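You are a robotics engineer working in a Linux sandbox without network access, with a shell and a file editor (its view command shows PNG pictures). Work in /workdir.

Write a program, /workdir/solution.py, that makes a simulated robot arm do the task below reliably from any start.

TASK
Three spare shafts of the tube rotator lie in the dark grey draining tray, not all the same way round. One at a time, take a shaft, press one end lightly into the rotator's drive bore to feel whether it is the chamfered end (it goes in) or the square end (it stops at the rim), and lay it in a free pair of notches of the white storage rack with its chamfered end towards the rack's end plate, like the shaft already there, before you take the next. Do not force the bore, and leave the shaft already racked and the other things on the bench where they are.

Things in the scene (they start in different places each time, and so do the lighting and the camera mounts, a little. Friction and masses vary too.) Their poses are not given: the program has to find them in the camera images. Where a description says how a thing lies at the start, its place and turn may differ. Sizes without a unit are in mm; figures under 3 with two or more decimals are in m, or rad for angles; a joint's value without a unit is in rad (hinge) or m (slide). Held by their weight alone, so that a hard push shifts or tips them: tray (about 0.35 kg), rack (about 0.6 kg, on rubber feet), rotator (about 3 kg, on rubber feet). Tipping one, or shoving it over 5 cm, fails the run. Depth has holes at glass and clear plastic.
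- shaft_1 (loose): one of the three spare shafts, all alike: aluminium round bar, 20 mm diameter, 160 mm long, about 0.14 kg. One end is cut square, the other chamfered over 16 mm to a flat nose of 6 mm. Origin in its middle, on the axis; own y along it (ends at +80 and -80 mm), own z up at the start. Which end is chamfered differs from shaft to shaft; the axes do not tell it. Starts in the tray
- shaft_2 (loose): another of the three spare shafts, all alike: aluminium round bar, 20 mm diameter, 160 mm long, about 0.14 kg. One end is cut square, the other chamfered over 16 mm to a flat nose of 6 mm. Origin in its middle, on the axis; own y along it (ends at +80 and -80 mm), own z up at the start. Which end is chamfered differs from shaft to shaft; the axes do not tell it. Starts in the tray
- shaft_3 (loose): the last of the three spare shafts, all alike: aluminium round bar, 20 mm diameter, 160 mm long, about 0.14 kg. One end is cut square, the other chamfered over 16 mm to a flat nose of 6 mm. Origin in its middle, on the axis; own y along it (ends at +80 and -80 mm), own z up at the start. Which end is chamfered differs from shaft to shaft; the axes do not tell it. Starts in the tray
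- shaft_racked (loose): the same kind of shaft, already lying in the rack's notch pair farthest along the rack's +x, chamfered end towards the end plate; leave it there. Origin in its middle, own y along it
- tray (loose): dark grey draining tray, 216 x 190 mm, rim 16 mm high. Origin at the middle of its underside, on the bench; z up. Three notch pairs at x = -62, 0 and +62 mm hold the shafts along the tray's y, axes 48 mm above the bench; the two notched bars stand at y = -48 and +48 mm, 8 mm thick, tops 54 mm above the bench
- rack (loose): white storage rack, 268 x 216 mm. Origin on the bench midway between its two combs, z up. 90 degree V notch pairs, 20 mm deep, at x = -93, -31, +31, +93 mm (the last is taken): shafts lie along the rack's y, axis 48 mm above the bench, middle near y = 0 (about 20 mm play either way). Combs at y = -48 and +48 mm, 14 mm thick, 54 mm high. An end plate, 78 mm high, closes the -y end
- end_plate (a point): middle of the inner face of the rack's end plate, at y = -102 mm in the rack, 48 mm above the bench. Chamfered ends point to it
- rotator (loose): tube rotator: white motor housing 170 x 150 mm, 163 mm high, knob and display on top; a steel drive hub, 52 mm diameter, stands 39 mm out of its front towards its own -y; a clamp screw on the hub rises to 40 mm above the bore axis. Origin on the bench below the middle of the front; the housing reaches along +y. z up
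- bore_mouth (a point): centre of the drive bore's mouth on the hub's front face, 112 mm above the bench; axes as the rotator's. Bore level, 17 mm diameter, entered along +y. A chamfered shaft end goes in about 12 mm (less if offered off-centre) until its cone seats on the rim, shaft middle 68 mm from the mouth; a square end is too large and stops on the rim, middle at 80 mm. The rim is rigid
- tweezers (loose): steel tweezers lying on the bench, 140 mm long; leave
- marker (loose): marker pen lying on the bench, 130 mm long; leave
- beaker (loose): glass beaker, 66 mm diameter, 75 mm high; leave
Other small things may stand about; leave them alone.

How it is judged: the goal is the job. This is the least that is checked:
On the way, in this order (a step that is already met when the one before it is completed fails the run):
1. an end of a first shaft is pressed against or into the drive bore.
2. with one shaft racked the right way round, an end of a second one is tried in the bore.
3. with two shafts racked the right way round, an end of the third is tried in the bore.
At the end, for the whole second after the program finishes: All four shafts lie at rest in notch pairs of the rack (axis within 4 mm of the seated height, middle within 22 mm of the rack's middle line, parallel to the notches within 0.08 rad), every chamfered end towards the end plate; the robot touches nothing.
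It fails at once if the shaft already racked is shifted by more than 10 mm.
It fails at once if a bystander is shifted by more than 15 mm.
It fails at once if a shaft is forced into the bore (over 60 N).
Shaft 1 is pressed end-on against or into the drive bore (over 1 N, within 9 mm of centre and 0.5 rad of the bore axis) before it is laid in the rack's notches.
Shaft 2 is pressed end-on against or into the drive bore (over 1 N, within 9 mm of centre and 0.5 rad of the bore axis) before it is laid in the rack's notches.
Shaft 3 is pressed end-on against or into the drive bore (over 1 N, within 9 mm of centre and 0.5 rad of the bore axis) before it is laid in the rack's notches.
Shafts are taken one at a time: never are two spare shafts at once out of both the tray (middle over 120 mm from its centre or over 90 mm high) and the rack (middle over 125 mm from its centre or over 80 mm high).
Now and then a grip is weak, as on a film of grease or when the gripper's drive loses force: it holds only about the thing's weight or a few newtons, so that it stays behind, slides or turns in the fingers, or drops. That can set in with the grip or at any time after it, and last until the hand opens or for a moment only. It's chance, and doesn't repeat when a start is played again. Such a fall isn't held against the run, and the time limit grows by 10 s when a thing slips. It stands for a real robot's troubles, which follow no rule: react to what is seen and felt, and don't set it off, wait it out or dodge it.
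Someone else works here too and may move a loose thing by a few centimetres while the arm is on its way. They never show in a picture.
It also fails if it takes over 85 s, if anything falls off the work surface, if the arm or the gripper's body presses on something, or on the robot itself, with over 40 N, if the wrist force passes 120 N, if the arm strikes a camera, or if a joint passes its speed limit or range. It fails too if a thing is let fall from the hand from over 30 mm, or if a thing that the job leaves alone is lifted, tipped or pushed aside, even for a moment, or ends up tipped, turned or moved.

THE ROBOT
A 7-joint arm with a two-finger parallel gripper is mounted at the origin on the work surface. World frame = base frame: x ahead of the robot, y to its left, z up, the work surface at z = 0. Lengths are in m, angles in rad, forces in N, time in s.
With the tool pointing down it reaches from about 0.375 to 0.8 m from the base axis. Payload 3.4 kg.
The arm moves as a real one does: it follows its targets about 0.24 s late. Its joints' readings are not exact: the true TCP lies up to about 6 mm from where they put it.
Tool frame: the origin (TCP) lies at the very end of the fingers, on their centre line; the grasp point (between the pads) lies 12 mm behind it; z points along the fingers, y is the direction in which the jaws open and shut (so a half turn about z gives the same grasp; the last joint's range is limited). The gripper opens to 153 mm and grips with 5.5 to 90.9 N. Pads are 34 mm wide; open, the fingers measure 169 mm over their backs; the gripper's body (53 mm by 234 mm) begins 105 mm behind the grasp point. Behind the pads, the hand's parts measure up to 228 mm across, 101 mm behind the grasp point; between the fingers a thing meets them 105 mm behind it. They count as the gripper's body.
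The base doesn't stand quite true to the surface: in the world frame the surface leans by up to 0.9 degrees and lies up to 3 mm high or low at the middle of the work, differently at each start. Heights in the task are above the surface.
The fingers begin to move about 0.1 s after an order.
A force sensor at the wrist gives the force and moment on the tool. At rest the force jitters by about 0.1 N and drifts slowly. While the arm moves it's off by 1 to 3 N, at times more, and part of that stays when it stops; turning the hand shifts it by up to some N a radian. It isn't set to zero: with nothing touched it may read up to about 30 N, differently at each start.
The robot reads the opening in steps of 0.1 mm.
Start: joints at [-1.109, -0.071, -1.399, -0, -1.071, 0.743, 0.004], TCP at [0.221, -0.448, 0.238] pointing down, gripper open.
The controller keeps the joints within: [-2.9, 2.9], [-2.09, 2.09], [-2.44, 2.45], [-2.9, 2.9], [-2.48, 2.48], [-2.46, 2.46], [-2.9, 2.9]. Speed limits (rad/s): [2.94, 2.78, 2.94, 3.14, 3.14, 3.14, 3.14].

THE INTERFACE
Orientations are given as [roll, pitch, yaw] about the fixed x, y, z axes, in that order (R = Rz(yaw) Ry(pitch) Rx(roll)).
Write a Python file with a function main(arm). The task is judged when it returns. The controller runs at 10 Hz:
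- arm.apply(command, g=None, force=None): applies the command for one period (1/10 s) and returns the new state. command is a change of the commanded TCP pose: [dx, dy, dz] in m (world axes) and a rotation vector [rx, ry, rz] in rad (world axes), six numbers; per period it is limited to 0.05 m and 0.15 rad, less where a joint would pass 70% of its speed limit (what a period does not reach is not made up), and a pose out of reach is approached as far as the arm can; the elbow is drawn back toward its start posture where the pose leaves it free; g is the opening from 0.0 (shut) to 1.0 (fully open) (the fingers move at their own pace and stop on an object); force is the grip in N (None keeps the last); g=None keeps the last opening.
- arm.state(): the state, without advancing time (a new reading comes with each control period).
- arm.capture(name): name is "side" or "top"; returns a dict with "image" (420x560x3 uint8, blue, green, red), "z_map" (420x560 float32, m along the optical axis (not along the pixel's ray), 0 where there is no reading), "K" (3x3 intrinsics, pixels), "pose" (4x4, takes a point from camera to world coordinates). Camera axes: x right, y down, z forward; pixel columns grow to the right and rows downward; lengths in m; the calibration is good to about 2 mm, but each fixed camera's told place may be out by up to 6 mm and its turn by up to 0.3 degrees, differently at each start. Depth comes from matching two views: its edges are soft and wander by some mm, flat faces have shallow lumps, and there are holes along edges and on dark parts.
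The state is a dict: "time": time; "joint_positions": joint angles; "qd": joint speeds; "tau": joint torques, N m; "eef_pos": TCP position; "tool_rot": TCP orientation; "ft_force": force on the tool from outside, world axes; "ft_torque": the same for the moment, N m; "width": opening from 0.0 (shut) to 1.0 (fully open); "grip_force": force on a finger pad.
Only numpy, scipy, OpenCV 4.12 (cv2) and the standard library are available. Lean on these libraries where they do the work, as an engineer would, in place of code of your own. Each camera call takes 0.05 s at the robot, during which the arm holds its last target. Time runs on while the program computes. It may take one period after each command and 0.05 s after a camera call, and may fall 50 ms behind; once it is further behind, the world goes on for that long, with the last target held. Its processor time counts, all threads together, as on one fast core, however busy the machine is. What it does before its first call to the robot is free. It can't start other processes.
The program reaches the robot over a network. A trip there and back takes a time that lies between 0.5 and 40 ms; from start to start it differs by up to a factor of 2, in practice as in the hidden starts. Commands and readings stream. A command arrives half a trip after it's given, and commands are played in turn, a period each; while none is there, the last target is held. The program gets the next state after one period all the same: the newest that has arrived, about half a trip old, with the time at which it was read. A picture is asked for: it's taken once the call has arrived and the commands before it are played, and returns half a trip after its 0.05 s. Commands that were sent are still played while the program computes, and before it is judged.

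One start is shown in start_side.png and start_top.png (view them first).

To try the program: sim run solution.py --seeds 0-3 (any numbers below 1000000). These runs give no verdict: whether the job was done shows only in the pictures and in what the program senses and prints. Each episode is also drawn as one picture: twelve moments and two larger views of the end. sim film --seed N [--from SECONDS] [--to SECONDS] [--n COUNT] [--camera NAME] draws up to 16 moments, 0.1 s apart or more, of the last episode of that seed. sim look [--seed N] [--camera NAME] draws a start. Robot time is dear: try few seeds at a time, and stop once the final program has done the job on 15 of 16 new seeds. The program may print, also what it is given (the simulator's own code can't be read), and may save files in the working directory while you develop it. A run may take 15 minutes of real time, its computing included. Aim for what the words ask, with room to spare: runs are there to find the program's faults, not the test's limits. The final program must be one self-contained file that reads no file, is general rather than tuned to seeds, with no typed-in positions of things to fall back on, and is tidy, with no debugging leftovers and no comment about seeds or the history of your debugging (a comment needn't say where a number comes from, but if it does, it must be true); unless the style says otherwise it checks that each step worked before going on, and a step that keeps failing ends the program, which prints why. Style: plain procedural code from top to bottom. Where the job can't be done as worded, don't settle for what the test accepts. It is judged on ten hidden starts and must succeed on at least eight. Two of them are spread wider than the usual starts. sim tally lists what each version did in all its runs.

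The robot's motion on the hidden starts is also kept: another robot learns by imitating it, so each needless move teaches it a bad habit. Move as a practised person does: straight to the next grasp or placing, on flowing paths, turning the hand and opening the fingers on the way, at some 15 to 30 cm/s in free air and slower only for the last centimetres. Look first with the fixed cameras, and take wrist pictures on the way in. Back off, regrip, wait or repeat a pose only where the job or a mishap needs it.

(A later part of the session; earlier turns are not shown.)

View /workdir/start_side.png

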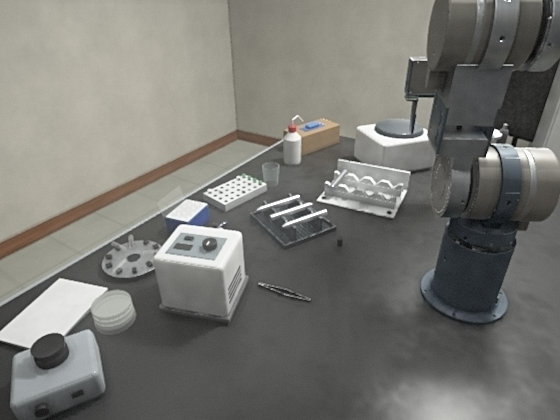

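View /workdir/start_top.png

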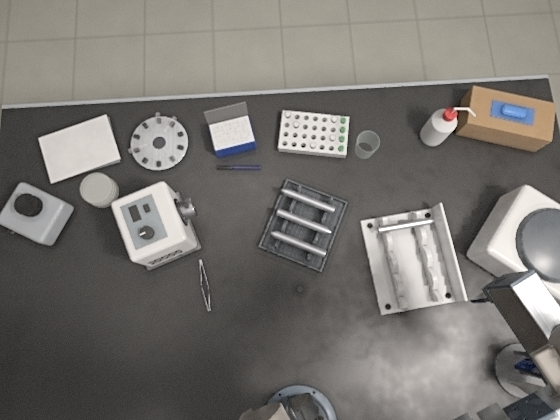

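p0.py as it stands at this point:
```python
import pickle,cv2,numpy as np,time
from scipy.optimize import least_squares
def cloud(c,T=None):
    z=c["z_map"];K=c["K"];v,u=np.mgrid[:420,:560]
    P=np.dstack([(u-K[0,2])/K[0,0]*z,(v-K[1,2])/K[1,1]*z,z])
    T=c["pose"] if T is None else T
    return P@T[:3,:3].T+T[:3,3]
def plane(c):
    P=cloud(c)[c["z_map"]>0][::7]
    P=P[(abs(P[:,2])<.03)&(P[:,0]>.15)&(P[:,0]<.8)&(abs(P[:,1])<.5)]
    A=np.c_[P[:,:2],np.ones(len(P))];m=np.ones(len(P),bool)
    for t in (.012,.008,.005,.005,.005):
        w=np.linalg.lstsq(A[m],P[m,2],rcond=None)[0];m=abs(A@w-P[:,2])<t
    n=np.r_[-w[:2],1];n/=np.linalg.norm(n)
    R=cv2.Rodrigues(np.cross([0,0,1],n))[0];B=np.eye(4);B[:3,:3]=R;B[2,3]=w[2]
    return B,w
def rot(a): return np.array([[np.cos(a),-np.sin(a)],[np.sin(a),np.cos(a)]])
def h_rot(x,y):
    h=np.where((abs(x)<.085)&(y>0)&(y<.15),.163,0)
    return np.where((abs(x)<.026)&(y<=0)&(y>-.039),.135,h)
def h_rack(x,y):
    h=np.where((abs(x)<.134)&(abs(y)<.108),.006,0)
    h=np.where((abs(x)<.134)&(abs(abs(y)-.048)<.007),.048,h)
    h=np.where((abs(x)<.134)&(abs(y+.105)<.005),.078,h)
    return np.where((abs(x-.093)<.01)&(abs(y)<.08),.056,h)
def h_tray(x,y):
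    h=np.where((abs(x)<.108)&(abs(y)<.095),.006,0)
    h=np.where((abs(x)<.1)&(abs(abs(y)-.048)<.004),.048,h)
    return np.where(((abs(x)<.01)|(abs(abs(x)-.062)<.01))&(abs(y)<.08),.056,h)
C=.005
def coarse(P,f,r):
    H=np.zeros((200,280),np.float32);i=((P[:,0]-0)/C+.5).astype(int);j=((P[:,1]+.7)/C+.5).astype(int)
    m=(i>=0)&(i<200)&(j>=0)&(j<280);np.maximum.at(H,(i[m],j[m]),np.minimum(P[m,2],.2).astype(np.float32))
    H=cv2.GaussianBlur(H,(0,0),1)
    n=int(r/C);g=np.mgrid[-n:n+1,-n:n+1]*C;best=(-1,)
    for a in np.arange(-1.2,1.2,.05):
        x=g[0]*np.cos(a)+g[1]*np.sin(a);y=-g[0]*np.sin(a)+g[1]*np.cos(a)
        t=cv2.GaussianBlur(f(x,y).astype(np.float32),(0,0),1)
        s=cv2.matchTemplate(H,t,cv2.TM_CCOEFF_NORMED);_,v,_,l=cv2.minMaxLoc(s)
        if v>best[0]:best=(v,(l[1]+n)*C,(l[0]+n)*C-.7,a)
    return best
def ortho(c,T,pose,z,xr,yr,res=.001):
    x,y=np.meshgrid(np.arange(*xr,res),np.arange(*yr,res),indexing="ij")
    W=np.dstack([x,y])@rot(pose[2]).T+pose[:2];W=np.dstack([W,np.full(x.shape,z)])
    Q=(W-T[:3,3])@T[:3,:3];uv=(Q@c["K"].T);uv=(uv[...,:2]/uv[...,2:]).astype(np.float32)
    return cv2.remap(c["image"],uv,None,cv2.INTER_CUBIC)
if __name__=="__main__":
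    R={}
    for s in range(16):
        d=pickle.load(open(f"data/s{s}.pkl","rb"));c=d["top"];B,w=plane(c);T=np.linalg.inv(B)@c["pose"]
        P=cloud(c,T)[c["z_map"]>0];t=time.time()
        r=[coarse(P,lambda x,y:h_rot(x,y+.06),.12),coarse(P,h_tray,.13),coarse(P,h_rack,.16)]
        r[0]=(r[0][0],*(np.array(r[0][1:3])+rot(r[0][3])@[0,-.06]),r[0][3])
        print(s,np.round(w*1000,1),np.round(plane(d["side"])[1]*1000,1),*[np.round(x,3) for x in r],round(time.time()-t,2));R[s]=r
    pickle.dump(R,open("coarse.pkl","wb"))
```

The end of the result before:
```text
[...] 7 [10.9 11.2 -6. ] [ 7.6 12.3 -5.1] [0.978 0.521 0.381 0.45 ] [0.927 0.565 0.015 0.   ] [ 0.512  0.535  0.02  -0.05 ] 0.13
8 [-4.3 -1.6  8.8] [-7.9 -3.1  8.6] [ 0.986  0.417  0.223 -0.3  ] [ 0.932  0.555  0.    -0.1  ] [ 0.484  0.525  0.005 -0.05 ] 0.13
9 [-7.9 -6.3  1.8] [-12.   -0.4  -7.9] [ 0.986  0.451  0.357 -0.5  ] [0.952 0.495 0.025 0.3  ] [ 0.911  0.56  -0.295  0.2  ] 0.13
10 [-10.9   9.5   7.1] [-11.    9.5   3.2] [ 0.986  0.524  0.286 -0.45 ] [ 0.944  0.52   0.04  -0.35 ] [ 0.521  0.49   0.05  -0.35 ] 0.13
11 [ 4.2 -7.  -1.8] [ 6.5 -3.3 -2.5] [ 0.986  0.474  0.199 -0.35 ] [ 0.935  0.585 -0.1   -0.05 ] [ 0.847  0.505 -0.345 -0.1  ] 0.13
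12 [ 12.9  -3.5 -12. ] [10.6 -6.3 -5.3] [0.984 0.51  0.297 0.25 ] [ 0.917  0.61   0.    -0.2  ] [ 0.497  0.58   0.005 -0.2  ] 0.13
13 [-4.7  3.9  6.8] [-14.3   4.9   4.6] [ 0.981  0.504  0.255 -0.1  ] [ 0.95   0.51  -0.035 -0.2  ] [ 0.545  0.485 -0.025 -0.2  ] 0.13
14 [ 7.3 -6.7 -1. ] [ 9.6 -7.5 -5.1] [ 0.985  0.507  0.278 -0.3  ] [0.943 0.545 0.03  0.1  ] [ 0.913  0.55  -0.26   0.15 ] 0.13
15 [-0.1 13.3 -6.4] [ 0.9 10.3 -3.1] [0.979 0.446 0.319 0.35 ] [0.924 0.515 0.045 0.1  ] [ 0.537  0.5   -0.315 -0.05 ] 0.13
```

```bash
cd /workdir; cat >> p0.py <<'E'
E
python3 - <<'E'
s=open('p0.py').read()
s=s[:s.index('if __name__')]
s+='''
def coarse2(P,f,r,foot,lo,hi):
    H=np.full((200,280),-1,np.float32);i=((P[:,0]-0)/C+.5).astype(int);j=((P[:,1]+.7)/C+.5).astype(int)
    m=(i>=0)&(i<200)&(j>=0)&(j<280);np.maximum.at(H,(i[m],j[m]),P[m,2].astype(np.float32))
    S=((H>lo)&(H<hi)).astype(np.float32)-((H<=lo)&(H>-.5))
    n=int(r/C);g=np.mgrid[-n:n+1,-n:n+1]*C;best=(-1,)
    for a in np.arange(-1.2,1.2,.05):
        x=g[0]*np.cos(a)+g[1]*np.sin(a);y=-g[0]*np.sin(a)+g[1]*np.cos(a)
        up=f(x,y)>lo;dn=~up&(abs(x)<foot[0])&(abs(y)<foot[1])
        t=(up/up.sum()-dn/dn.sum()).astype(np.float32)/2
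        s=cv2.matchTemplate(S,t,cv2.TM_CCORR);_,v,_,l=cv2.minMaxLoc(s)
        if v>best[0]:best=(v,(l[1]+n)*C,(l[0]+n)*C-.7,a)
    return best
def find(c):
    B,w=plane(c);T=np.linalg.inv(B)@c["pose"]
    P=cloud(c,T)[c["z_map"]>0]
    r=[coarse2(P,lambda x,y:h_rot(x,y+.06),.16,(.11,.12),.11,.2),coarse2(P,h_tray,.15,(.115,.1),.03,.09),coarse2(P,h_rack,.19,(.145,.125),.03,.09)]
    r[0]=(r[0][0],*(np.array(r[0][1:3])+rot(r[0][3])@[0,-.06]),r[0][3])
    return B,T,r
'''
open('p0.py','w').write(s)
E
cat > t.py <<'E'
from p0 import *
rows=[[],[],[]]
for s in range(16):
    d=pickle.load(open(f"data/s{s}.pkl","rb"));c=d["top"];B,T,r=find(c);print(s,*[np.round(x,3) for x in r])
    if s<8:
      rows[0].append(ortho(c,T,np.array(r[0][1:]),.163,(-.14,.14),(-.09,.19)))
      rows[1].append(ortho(c,T,np.array(r[1][1:]),.05,(-.14,.14),(-.14,.14)))
      rows[2].append(ortho(c,T,np.array(r[2][1:]),.006,(-.14,.14),(-.14,.14)))
cv2.imwrite("m.png",np.vstack([np.hstack(r) for r in rows]))
E
python3 t.py
cat > e1.py <<'E'
import sys;sys.path.insert(0,"/workdir")
from p0 import *
from scipy.spatial.transform import Rotation as Ro
def main(arm):
    s=arm.state();c=arm.capture("top");B,T,r=find(c);print(r)
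    cur=np.r_[s["eef_pos"],s["tool_rot"][2]];log=[];pics=[]
    def go(t,n,g=None,f=None):
        nonlocal cur
        a=cur.copy();t=np.array(t)
        for k in range(1,n+1):
            u=k/n;p=a+(t-a)*(3*u*u-2*u**3);d=p-cur;cur=p
            s=arm.apply([*d[:3],0,0,d[3]],g,f);log.append((cur.copy(),s))
    def snap(): pics.append({n:arm.capture(n) for n in("top","side")}|{"s":arm.state()})
    def W(p,x,y,z): return [*(B@np.r_[np.array(p[1:3])+rot(p[3])@[x,y],z,1])[:3],p[3]+np.pi/2]
    go(W(r[2],-.031,0,.2),20,.35);snap()
    go(W(r[1],0,0,.15),20);go(cur,4);snap()
    go(W(r[1],0,0,.036),12);go(cur,5);snap()
    go(cur,12,0,40);snap()
    go(W(r[1],0,0,.1),10);go(cur,4);snap()
    go(W(r[0],0,-.039-.08-.06,.1),15);go(cur,4);snap()
    go(W(r[0],0,-.039-.08-.02,.1),8);go(cur,4);snap()
    p=W(r[2],-.031,0,.1);p[3]+=np.pi
    go(p,36);go(cur,6);snap()
    pickle.dump((log,pics,B,r),open("data/e1.pkl","wb"))
    for c,s in log: print("%.2f"%s["time"],np.round((s["eef_pos"]-c[:3])*1000,1),np.round(s["ft_force"],1),np.round(s["ft_torque"],2),"%.1f %.1f"%(s["width"]*153,s["grip_force"]))
    for p in pics:print(np.round(p["s"]["joint_positions"],2),p["s"]["tool_rot"])
E
sim run e1.py --seeds 1
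```

View /workdir/m.png

```text
0 [ 0.759  0.427  0.225 -0.05 ] [ 0.793  0.575 -0.075  0.   ] [ 0.77   0.46  -0.315  0.   ]
1 [ 0.761  0.494  0.339 -0.35 ] [0.82 0.53 0.11 0.55] [ 0.814  0.495 -0.25  -0.15 ]
2 [0.766 0.584 0.311 0.15 ] [ 0.837  0.585 -0.07  -0.45 ] [ 0.729  0.43  -0.34  -0.15 ]
3 [ 0.746  0.496  0.361 -0.15 ] [ 0.81   0.56  -0.035  0.4  ] [ 0.742  0.42  -0.33  -0.1  ]
4 [0.737 0.489 0.351 0.15 ] [ 0.772  0.52   0.04  -0.4  ] [ 0.792  0.48  -0.34  -0.1  ]
5 [ 0.767  0.532  0.32  -0.4  ] [0.813 0.495 0.045 0.15 ] [ 0.814  0.45  -0.285 -0.15 ]
6 [0.748 0.586 0.239 0.35 ] [0.799 0.495 0.055 0.05 ] [ 0.828  0.5   -0.255  0.   ]
7 [0.745 0.521 0.381 0.45 ] [0.813 0.565 0.015 0.   ] [ 0.754  0.435 -0.345  0.15 ]
8 [ 0.77   0.417  0.218 -0.3  ] [ 0.769  0.555  0.005 -0.1  ] [ 0.767  0.455 -0.345  0.   ]
9 [ 0.761  0.446  0.357 -0.5  ] [0.82  0.495 0.025 0.3  ] [ 0.789  0.56  -0.295  0.2  ]
10 [ 0.768  0.527  0.28  -0.4  ] [ 0.791  0.515  0.035 -0.35 ] [ 0.781  0.455 -0.355  0.2  ]
11 [ 0.753  0.474  0.199 -0.35 ] [ 0.775  0.59  -0.095 -0.05 ] [ 0.783  0.505 -0.345 -0.1  ]
12 [0.751 0.51  0.297 0.25 ] [ 0.765  0.61  -0.005 -0.2  ] [ 0.794  0.4   -0.25  -0.1  ]
13 [ 0.762  0.504  0.255 -0.1  ] [ 0.829  0.51  -0.035 -0.2  ] [ 0.719  0.405 -0.33  -0.15 ]
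14 [ 0.762  0.507  0.278 -0.3  ] [0.785 0.545 0.03  0.1  ] [ 0.807  0.55  -0.26   0.15 ]
15 [0.747 0.441 0.319 0.35 ] [0.796 0.515 0.045 0.1  ] [ 0.764  0.465 -0.31   0.   ]
seed 1: ran (18.44 s, 0.15 s of it while the program computed)
  peaks (forces smoothed over 0.04 s; joint_speed as a share of its limit): {'wrist_N': 2.22, 'joint_speed': 0.53}
  printed:
    [(0.7590880393981934, np.float64(0.42700124984375937), np.float64(0.22507498437630205), np.float64(-0.049999999999998934)), (0.7932736873626709, 0.5750000000000001, -0.07499999999999996, np.float64(1.1102230246251565e-15)), (0.7700469493865967, 0.46, -0.31499999999999995, np.float64(1.1102230246251565e-15))]
    0.25 [-1.5 -0.9  0.3] [ 0.6 -4.7 -2.3] [-0.06 -0.    0.  ] 153.0 0.0
    0.35 [-5.7 -3.6  1. ] [ 0.3 -4.7 -1.8] [-0.07  0.01 -0.  ] 140.9 0.0
    0.45 [-10.9  -7.1   2.2] [-0.1 -4.7 -1.8] [-0.08  0.03  0.  ] 119.9 0.0
    0.55 [-16.  -10.8   3.4] [ 0.5 -4.  -1.3] [-0.1   0.03  0.  ] 97.8 0.0
    0.65 [-20.8 -13.8   4.3] [ 0.4 -4.7 -3. ] [-0.08  0.02 -0.  ] 75.7 0.0
    0.75 [-25.1 -16.5   5.1] [ 0.4 -4.3 -3.9] [-0.07  0.02  0.  ] 57.4 0.0
    0.85 [-28.8 -18.9   5.7] [-0.5 -5.6 -2.4] [-0.07  0.01  0.  ] 54.0 0.0
    0.95 [-31.9 -20.7   6.3] [ 0.2 -4.9 -2.1] [-0.07  0.01 -0.  ] 53.6 0.0
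    1.05 [-34.4 -21.8   6.8] [-1.3 -5.4 -0.8] [-0.07  0.03 -0.  ] 53.6 0.0
    1.15 [-35.9 -22.9   7.5] [-1.6 -6.  -3.6] [-0.06  0.01  0.  ] 53.6 0.0
    1.25 [-36.7 -23.4   7.8] [-0.2 -5.1 -1.9] [-0.06  0.01  0.01] 53.6 0.0
    1.35 [-36.8 -23.4   7.7] [-0.5 -5.4 -1.3] [-0.07 -0.    0.01] 53.6 0.0
    1.45 [-36.3 -22.6   7. ] [ 1.2 -4.2 -2.9] [-0.05  0.    0.  ] 53.6 0.0
    1.55 [-35.  -21.6   6.5] [-0.7 -4.5 -1.9] [-0.05  0.   -0.  ] 53.6 0.0
    1.65 [-32.8 -20.2   6.2] [-1.7 -3.5 -2.5] [-0.06 -0.01  0.  ] 53.6 0.0
    1.75 [-29.7 -18.4   5.7] [-1.5 -4.9 -2.8] [-0.05 -0.    0.  ] 53.6 0.0
    1.85 [-25.8 -16.1   5. ] [-0.4 -4.8  0.4] [-0.05 -0.   -0.  ] 53.6 0.0
    1.95 [-21.1 -13.3   4.2] [ 0.3 -4.6 -2.7] [-0.05 -0.02 -0.  ] 53.6 0.0
    2.05 [-15.9  -9.9   3.2] [-1.3 -5.1 -1.8] [-0.05 -0.01 -0.01] 53.6 0.0
    2.15 [-9.9 -6.   2.1] [-1.  -4.2 -2.6] [-0.04 -0.02  0.  ] 53.6 0.0
    2.37 [-3.  -3.1  1.3] [-1.1 -5.3 -2.1] [-0.06  0.01 -0.  ] 53.6 0.0
    2.47 [-4.8 -7.4  2.2] [-1.7 -6.  -2.2] [-0.09  0.03  0.  ] 53.6 0.0
    2.57 [ -7.9 -13.3   3.8] [-1.9 -5.7 -2.5] [-0.1   0.03 -0.01] 53.6 0.0
    2.67 [-11.4 -19.2   5. ] [-1.8 -6.  -0.9] [-0.11  0.04  0.  ] 53.6 0.0
    2.77 [-14.6 -24.6   5.6] [-2.5 -6.  -1.5] [-0.1   0.04 -0.  ] 53.6 0.0
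    2.87 [-17.4 -29.3   6.4] [-1.6 -5.1 -2.3] [-0.09  0.04 -0.01] 53.6 0.0
    2.97 [-19.8 -33.4   7.5] [-2.8 -6.  -1.8] [-0.08  0.04  0.  ] 53.6 0.0
    3.07 [-21.6 -36.8   8.6] [-2.5 -6.1 -2.5] [-0.08  0.03  0.01] 53.6 0.0
    3.17 [-22.9 -39.5   9.7] [-1.8 -5.7 -1.7] [-0.07  0.02  0.  ] 53.6 0.0
    3.27 [-23.9 -41.3  10.2] [-1.5 -5.4 -3. ] [-0.07  0.03 -0.01] 53.6 0.0
    3.37 [-24.5 -42.2  10.3] [-2.7 -6.1 -3. ] [-0.07  0.02  0.  ] 53.6 0.0
    3.47 [-24.9 -42.    9.8] [-1.7 -5.5 -1.8] [-0.06  0.01  0.  ] 53.6 0.0
    3.57 [-24.7 -41.1   9.3] [-2.9 -5.9 -4. ] [-0.06  0.01  0.  ] 53.6 0.0
    3.67 [-23.7 -39.4   9. ] [-2.5 -5.3 -3.3] [-0.06  0.01 -0.  ] 53.6 0.0
    3.77 [-22.  -36.8   8.5] [-1.1 -4.8 -2.7] [-0.06  0.02  0.  ] 53.6 0.0
    3.87 [-19.6 -33.5   7.8] [-2.  -5.5 -3.3] [-0.04 -0.01 -0.  ] 53.6 0.0
    3.97 [-17.2 -29.2   6.8] [-2.3 -5.  -4.7] [-0.04  0.01  0.  ] 53.6 0.0
    4.07 [-14.2 -24.3   5.8] [-1.2 -4.3 -1.9] [-0.03 -0.   -0.01] 53.6 0.0
    4.17 [-10.6 -18.7   4.6] [-1.6 -5.2 -2.2] [-0.03 -0.   -0.  ] 53.6 0.0
    4.27 [ -6.6 -12.1   3.1] [-0.5 -5.6 -2. ] [-0.03 -0.01 -0.  ] 53.6 0.0
    4.37 [-3.3 -6.4  1.8] [-0.9 -5.5 -1.1] [-0.03 -0.    0.  ] 53.6 0.0
    4.47 [-1.5 -3.3  1.2] [-1.4 -5.4 -2.4] [-0.04  0.   -0.  ] 53.6 0.0
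    4.57 [-0.7 -2.   1. ] [-1.3 -5.6 -2.2] [-0.06  0.01 -0.  ] 53.6 0.0
    4.67 [-0.3 -1.5  0.9] [-1.6 -6.  -2.2] [-0.07  0.01  0.  ] 53.6 0.0
    4.88 [ 0.1 -0.9  3. ] [-1.6 -5.8 -2.1] [-0.06  0.01 -0.  ] 53.6 0.0
    4.98 [ 0.2 -0.7  9. ] [-2.  -6.2 -1.4] [-0.06  0.02  0.  ] 53.6 0.0
    5.08 [ 1.1 -0.7 16.5] [-2.  -5.2 -1.4] [-0.06  0.01 -0.  ] 53.6 0.0
    5.18 [ 1.3 -0.7 22.8] [-1.4 -5.6 -0.7] [-0.06  0.01  0.  ] 53.6 0.0
    5.28 [ 0.9 -0.6 27.4] [-2.1 -6.2 -2.3] [-0.06  0.02 -0.01] 53.6 0.0
    5.38 [ 0.6 -0.5 30.4] [-2.1 -6.4 -2.9] [-0.05  0.02 -0.  ] 53.6 0.0
    5.48 [ 0.4 -0.5 32. ] [-1.6 -5.3 -1.8] [-0.07  0.01 -0.01] 53.6 0.0
    5.58 [ 0.4 -0.5 32. ] [-0.9 -5.3 -2.4] [-0.06  0.01 -0.  ] 53.6 0.0
    5.68 [ 0.3 -0.5 30.3] [-1.4 -5.2 -3. ] [-0.06  0.02  0.  ] 53.6 0.0
    5.78 [ 0.2 -0.5 26.6] [-1.2 -5.2 -3. ] [-0.07  0.01 -0.01] 53.6 0.0
    5.88 [ 0.1 -0.4 21.2] [-1.8 -5.5 -2.8] [-0.06  0.01  0.01] 53.6 0.0
    5.98 [-0.1 -0.4 13.8] [-3.2 -6.5 -2.8] [-0.07  0.01  0.  ] 53.6 0.0
    6.08 [-0.2 -0.4  7.2] [-0.7 -6.1 -2.1] [-0.07  0.01  0.  ] 53.6 0.0
    6.18 [-0.1 -0.4  3.7] [-1.7 -5.6 -2.3] [-0.07  0.04  0.  ] 53.6 0.0
    6.28 [ 0.4 -0.5  2.5] [-1.8 -5.5 -2.4] [-0.07  0.01  0.  ] 53.6 0.0
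    6.38 [ 0.8 -0.5  2. ] [-2.1 -5.4 -2.3] [-0.06  0.02  0.  ] 53.6 0.0
    6.48 [ 0.7 -0.5  1.7] [-1.7 -5.6 -2.3] [-0.07  0.03 -0.  ] 53.6 0.0
    6.70 [ 0.3 -0.4  0.9] [-1.8 -5.8 -2. ] [-0.07  0.02  0.01] 53.6 0.0
    6.80 [ 0.3 -0.4  0.8] [-1.7 -5.4 -2.3] [-0.05  0.01 -0.  ] 41.5 0.0
    6.90 [ 1.1 -0.5  0.9] [ 1.8 -5.7 -1.5] [-0.06 -0.69  0.02] 20.4 1.3
    7.00 [ 0.8 -0.5  0.6] [-1.8 -5.5 -3. ] [-0.08  0.13 -0.03] 19.4 40.0
    7.10 [ 0.6 -0.4  0.5] [-1.6 -5.7 -3.4] [-0.06  0.07 -0.02] 19.4 40.0
    7.20 [ 0.5 -0.4  0.5] [-1.3 -5.8 -3.4] [-0.06 -0.04 -0.  ] 19.4 40.0
    7.30 [ 0.5 -0.4  0.5] [-1.  -5.8 -3.5] [-0.07 -0.12  0.03] 19.4 40.0
    7.40 [ 0.4 -0.4  0.5] [-0.5 -5.7 -3.1] [-0.07 -0.19  0.05] 19.4 40.0
    7.50 [ 0.4 -0.4  0.5] [-0.3 -5.6 -2.7] [-0.08 -0.28  0.07] 19.4 40.0
    7.60 [ 0.4 -0.4  0.5] [ 0.1 -5.7 -2.6] [-0.09 -0.35  0.06] 19.4 40.0
    7.70 [ 0.2 -0.4  0.5] [ 0.1 -6.  -2.2] [-0.12 -0.34  0.04] 19.4 40.0
    7.80 [ 0.1 -0.4  0.5] [-0.1 -5.9 -2.1] [-0.12 -0.33  0.03] 19.4 40.0
    8.02 [-0.  -0.4 -1.3] [-0.2 -5.7 -2.5] [-0.08 -0.3   0.04] 19.4 40.0
    8.12 [-0.3 -0.3 -5.9] [-0.1 -5.7 -2.6] [-0.07 -0.29  0.04] 19.4 40.0
    8.22 [ -1.3  -0.2 -11.8] [-1.4 -5.1 -4.8] [-0.04  0.03 -0.  ] 19.4 40.0
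    8.32 [ -1.6  -0.1 -16.6] [-2.3 -5.9 -4.3] [-0.06  0.02 -0.01] 19.4 40.0
    8.42 [ -1.   -0.2 -19.3] [-1.4 -5.5 -3.2] [-0.05  0.01 -0.01] 19.4 40.0
    8.52 [ -0.2  -0.3 -20.3] [-2.2 -5.4 -3.8] [-0.04  0.02  0.01] 19.4 40.0
    8.62 [  0.2  -0.3 -19.9] [-1.4 -4.7 -4.7] [-0.05  0.02  0.  ] 19.4 40.0
    8.72 [  0.4  -0.3 -18.1] [-1.8 -5.8 -4.2] [-0.04  0.03  0.  ] 19.4 40.0
    8.82 [  0.5  -0.3 -14.6] [-1.5 -6.3 -3.6] [-0.04  0.02 -0.  ] 19.4 40.0
    8.92 [ 0.6 -0.4 -9.3] [-2.8 -5.4 -3.9] [-0.04  0.03 -0.  ] 19.4 40.0
    9.02 [ 0.7 -0.4 -4.2] [-1.7 -6.1 -4.1] [-0.05  0.02  0.  ] 19.4 40.0
    9.12 [ 0.6 -0.3 -1.5] [-1.6 -5.9 -3.4] [-0.04  0.02 -0.  ] 19.4 40.0
    9.22 [ 0.1 -0.3 -0.7] [-1.4 -5.8 -3.4] [-0.04  0.03 -0.01] 19.4 40.0
    9.32 [-0.2 -0.2 -0.4] [-1.6 -5.5 -3.9] [-0.03  0.03 -0.01] 19.4 40.0
    9.53 [ 2.  -1.8  0.2] [-1.6 -5.7 -3.8] [-0.05  0.   -0.01] 19.4 40.0
    9.63 [ 7.3 -6.1  0.7] [-1.2 -5.9 -3.7] [-0.07 -0.03  0.  ] 19.4 40.0
    9.73 [ 14.1 -11.5   1. ] [-0.7 -6.1 -3.3] [-0.09 -0.04 -0.  ] 19.4 40.0
    9.83 [ 20.4 -16.3   0.6] [-0.7 -6.4 -3.4] [-0.09 -0.03 -0.  ] 19.4 40.0
    9.93 [ 25.5 -20.3   0.2] [-0.8 -5.9 -4.3] [-0.09 -0.02  0.  ] 19.4 40.0
    10.03 [ 29.7 -23.4   0.2] [-0.8 -6.4 -3.9] [-0.07 -0.01 -0.01] 19.4 40.0
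    10.13 [ 33.  -25.8   0.3] [-0.4 -6.2 -3.3] [-0.06 -0.   -0.01] 19.4 40.0
    10.23 [ 35.1 -27.2   0.4] [-1.1 -6.2 -1.7] [-0.06 -0.   -0.01] 19.4 40.0
    10.33 [ 35.7 -27.7   0.5] [-0.3 -6.9 -3.8] [-0.04  0.01 -0.01] 19.4 40.0
    10.43 [ 35.1 -27.2   0.5] [-1.6 -5.7 -2.3] [-0.03  0.03  0.  ] 19.4 40.0
    10.53 [ 33.1 -25.6   0.5] [-1.8 -6.4 -4.5] [-0.03  0.03  0.01] 19.4 40.0
    10.63 [ 29.7 -23.1   0.5] [-1.3 -6.1 -5.1] [-0.02  0.04 -0.  ] 19.4 40.0
    10.73 [ 25.1 -19.6   0.6] [-2.6 -5.8 -4.3] [-0.01  0.05 -0.  ] 19.4 40.0
    10.83 [ 19.2 -15.1   0.6] [-3.5 -3.7 -3.3] [-0.01  0.07 -0.  ] 19.4 40.0
    10.93 [12.  -9.6  0.7] [-2.1 -5.  -3. ] [-0.01  0.08 -0.  ] 19.4 40.0
    11.03 [ 6.2 -4.9  0.8] [-2.7 -5.7 -3. ] [ 0.    0.08 -0.01] 19.4 40.0
    11.13 [ 3.2 -2.4  0.9] [-2.1 -5.3 -3.9] [-0.02  0.06 -0.01] 19.4 40.0
    11.23 [ 1.9 -1.5  0.8] [-2.  -5.7 -3.6] [-0.05  0.04 -0.  ] 19.4 40.0
    11.33 [ 1.1 -1.1  0.6] [-1.9 -5.5 -3.7] [-0.04  0.02 -0.  ] 19.4 40.0
    11.55 [ 0.4 -2.4  0.5] [-1.6 -6.  -3.6] [-0.05  0.02 -0.01] 19.4 40.0
    11.65 [ 0.1 -6.4  0.6] [-1.7 -6.4 -3.8] [-0.06  0.02 -0.01] 19.4 40.0
    11.75 [ -0.5 -11.    0.6] [-1.8 -6.4 -3.7] [-0.1   0.04 -0.  ] 19.4 40.0
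    11.85 [ -0.9 -14.5   0.5] [-2.5 -6.4 -2.9] [-0.09  0.03 -0.01] 19.4 40.0
    11.95 [ -0.8 -16.3   0.5] [-1.3 -6.4 -3.1] [-0.06  0.03 -0.01] 19.4 40.0
    12.05 [ -0.6 -16.    0.6] [-1.  -6.  -3.8] [-0.05  0.02 -0.01] 19.4 40.0
    12.15 [ -0.4 -13.7   0.6] [-1.7 -5.5 -4.2] [-0.03  0.02 -0.01] 19.4 40.0
    12.25 [-0.2 -9.3  0.6] [-2.  -4.9 -3.5] [-0.01  0.02 -0.01] 19.4 40.0
    12.35 [-0.  -4.9  0.6] [-1.3 -5.7 -4. ] [-0.    0.02 -0.01] 19.4 40.0
    12.45 [ 0.1 -2.4  0.6] [-1.8 -5.6 -3.2] [-0.02  0.01 -0.  ] 19.4 40.0
    12.55 [ 0.1 -1.4  0.6] [-1.7 -5.6 -3.1] [-0.04  0.01  0.01] 19.4 40.0
    12.65 [ 0.1 -1.1  0.6] [-1.9 -5.5 -3.2] [-0.04  0.02  0.01] 19.4 40.0
    12.87 [0.2 0.2 0.7] [-2.  -5.6 -3.5] [-0.04  0.02 -0.  ] 19.4 40.0
    12.97 [0.1 2.9 0.7] [-1.9 -5.5 -3.3] [-0.04  0.02  0.  ] 19.4 40.0
    13.07 [0.1 6.7 0.7] [-1.9 -5.4 -3.4] [-0.01  0.02 -0.  ] 19.4 40.0
    13.17 [ 0.3 10.3  0.8] [-1.8 -4.7 -2.8] [-0.02  0.02  0.  ] 19.4 40.0
    13.27 [ 0.5 13.7  0.8] [-0.4 -4.3 -3.7] [-0.02  0.01  0.  ] 19.4 40.0
    13.37 [ 0.3 17.   0.9] [-1.1 -4.7 -3.1] [-0.02  0.01 -0.01] 19.4 40.0
    13.47 [-0.  20.2  0.9] [-1.6 -6.3 -3.3] [-0.02  0.04 -0.  ] 19.4 40.0
    13.57 [-0.  23.2  0.9] [-0.7 -5.7 -2.8] [-0.02  0.02 -0.  ] 19.4 40.0
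    13.67 [-0.1 25.9  0.9] [ 1.1 -4.8 -4.1] [-0.02  0.01 -0.01] 19.4 40.0
    13.77 [-0.1 28.4  0.9] [ 1.3 -5.1 -3.8] [-0.03  0.01 -0.01] 19.4 40.0
    13.87 [-0.1 30.6  0.9] [ 1.5 -4.8 -4.2] [-0.03  0.01  0.01] 19.4 40.0
    13.97 [-0.1 32.6  0.9] [ 0.8 -3.2 -3.6] [-0.02  0.01  0.  ] 19.4 40.0
    14.07 [-0.2 34.3  1. ] [ 1.3 -4.9 -3.3] [-0.02 -0.01  0.  ] 19.4 40.0
    14.17 [-0.7 35.8  0.8] [ 2.8 -3.4 -0.5] [-0.02  0.01 -0.02] 19.4 40.0
    14.27 [-0.5 37.1  0.7] [ 1.9 -3.7 -2.7] [-0.01 -0.02  0.  ] 19.4 40.0
    14.37 [-0.4 38.1  0.8] [ 1.9 -2.5 -2.8] [-0.02 -0.01 -0.01] 19.4 40.0
    14.47 [-0.4 38.9  0.8] [ 2.3  1.3 -4.3] [-0.02 -0.02 -0.01] 19.4 40.0
    14.57 [-0.4 39.4  0.8] [ 2.   0.2 -4.9] [-0.02 -0.03 -0.02] 19.4 40.0
    14.67 [-0.4 39.7  0.8] [ 3.8 -0.2 -3.4] [-0.01 -0.03 -0.02] 19.4 40.0
    14.77 [-0.4 39.8  0.8] [ 3.7  1.1 -4.8] [-0.01 -0.02 -0.03] 19.4 40.0
    14.87 [-0.4 39.6  0.8] [ 2.5  0.2 -2.1] [-0.01 -0.02 -0.03] 19.4 40.0
    14.97 [-0.3 39.1  0.9] [ 2.   1.  -2.8] [ 0.   -0.02 -0.04] 19.4 40.0
    15.07 [-0.4 38.4  0.8] [ 2.5  2.5 -2.4] [-0.   -0.03 -0.04] 19.4 40.0
    15.17 [-0.3 37.4  0.9] [ 1.5  2.5 -4.3] [ 0.01 -0.02 -0.05] 19.4 40.0
    15.27 [-0.3 36.2  0.8] [ 0.8  5.4 -3.6] [ 0.01 -0.02 -0.06] 19.4 40.0
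    15.37 [-0.3 34.7  0.8] [ 1.9  2.5 -3.9] [ 0.01 -0.01 -0.05] 19.4 40.0
    15.47 [-0.3 33.   0.8] [-0.4  3.9 -3.9] [ 0.02 -0.01 -0.06] 19.4 40.0
    15.57 [-0.3 31.   0.8] [-0.9  5.  -4.1] [ 0.01 -0.01 -0.07] 19.4 40.0
    15.67 [-0.3 28.8  0.8] [-1.7  5.6 -5. ] [ 0.01 -0.01 -0.07] 19.4 40.0
    15.77 [-0.3 26.3  0.8] [-1.1  6.3 -6.2] [ 0.01 -0.   -0.07] 19.4 40.0
    15.87 [-0.2 23.6  0.8] [-2.5  4.4 -3.6] [ 0.01  0.   -0.08] 19.4 40.0
    15.97 [-0.2 20.6  0.7] [-2.4  4.4 -2.6] [ 0.02  0.   -0.08] 19.4 40.0
    16.07 [-0.2 17.3  0.7] [-3.4  4.4 -5.2] [ 0.01 -0.01 -0.07] 19.4 40.0
    16.17 [-0.1 13.9  0.7] [-3.5  6.7 -3.2] [ 0.01  0.01 -0.09] 19.4 40.0
    16.27 [-0.1 10.1  0.7] [-3.   6.6 -4.1] [ 0.02  0.01 -0.09] 19.4 40.0
    16.37 [0.  6.1 0.6] [-3.7  5.1 -3.9] [ 0.01  0.02 -0.08] 19.4 40.0
    16.47 [0.  2.9 0.6] [-3.7  5.3 -4.6] [ 0.01  0.01 -0.08] 19.4 40.0
    16.57 [0.1 1.2 0.6] [-4.1  5.3 -4. ] [ 0.03  0.02 -0.09] 19.4 40.0
    16.67 [0.1 0.5 0.6] [-3.8  5.2 -3.6] [ 0.03  0.01 -0.09] 19.4 40.0
    16.77 [0.2 0.2 0.6] [-3.9  5.3 -3.6] [ 0.04  0.01 -0.08] 19.4 40.0
    16.87 [0.2 0.1 0.7] [-3.7  5.4 -3.7] [ 0.04  0.01 -0.08] 19.4 40.0
    16.97 [ 0.3 -0.1  0.7] [-3.9  5.3 -3.4] [ 0.04  0.01 -0.09] 19.4 40.0
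    [-0.64  0.02 -1.39  0.   -1.01  0.72  0.92] [-3.14139744e+00 -2.52019147e-04  1.58363381e+00]
    [-0.13  0.18 -1.34  0.   -0.93  0.7   1.44] [ 3.14135015e+00 -4.71374826e-05  1.56989846e+00]
    [-0.13  0.25 -1.49  0.   -0.86  0.55  1.44] [3.14089811e+00 2.18175356e-05 1.57079850e+00]
    [-0.13  0.25 -1.49  0.   -0.86  0.55  1.44] [-3.14139218e+00 -1.16312844e-04  1.57069820e+00]
    [-0.13  0.2  -1.41  0.   -0.9   0.63  1.44] [-3.14063478e+00 -2.10603372e-04  1.57097009e+00]
    [ 0.11 -0.27 -1.84  0.   -1.11  0.46  1.73] [-3.14131820e+00 -5.81985246e-05  1.52004552e+00]
    [ 0.2  -0.25 -1.82  0.   -1.1   0.47  1.82] [ 3.14157357e+00 -1.08607384e-04  1.52014993e+00]
    [-0.63  0.06 -1.55  0.   -0.95  0.58 -2.2 ] [-3.14146888e+00  2.47062206e-05 -1.57081033e+00]
seed 1 drawn, picture: /workdir/pics/film_17_1.png
1 run
```

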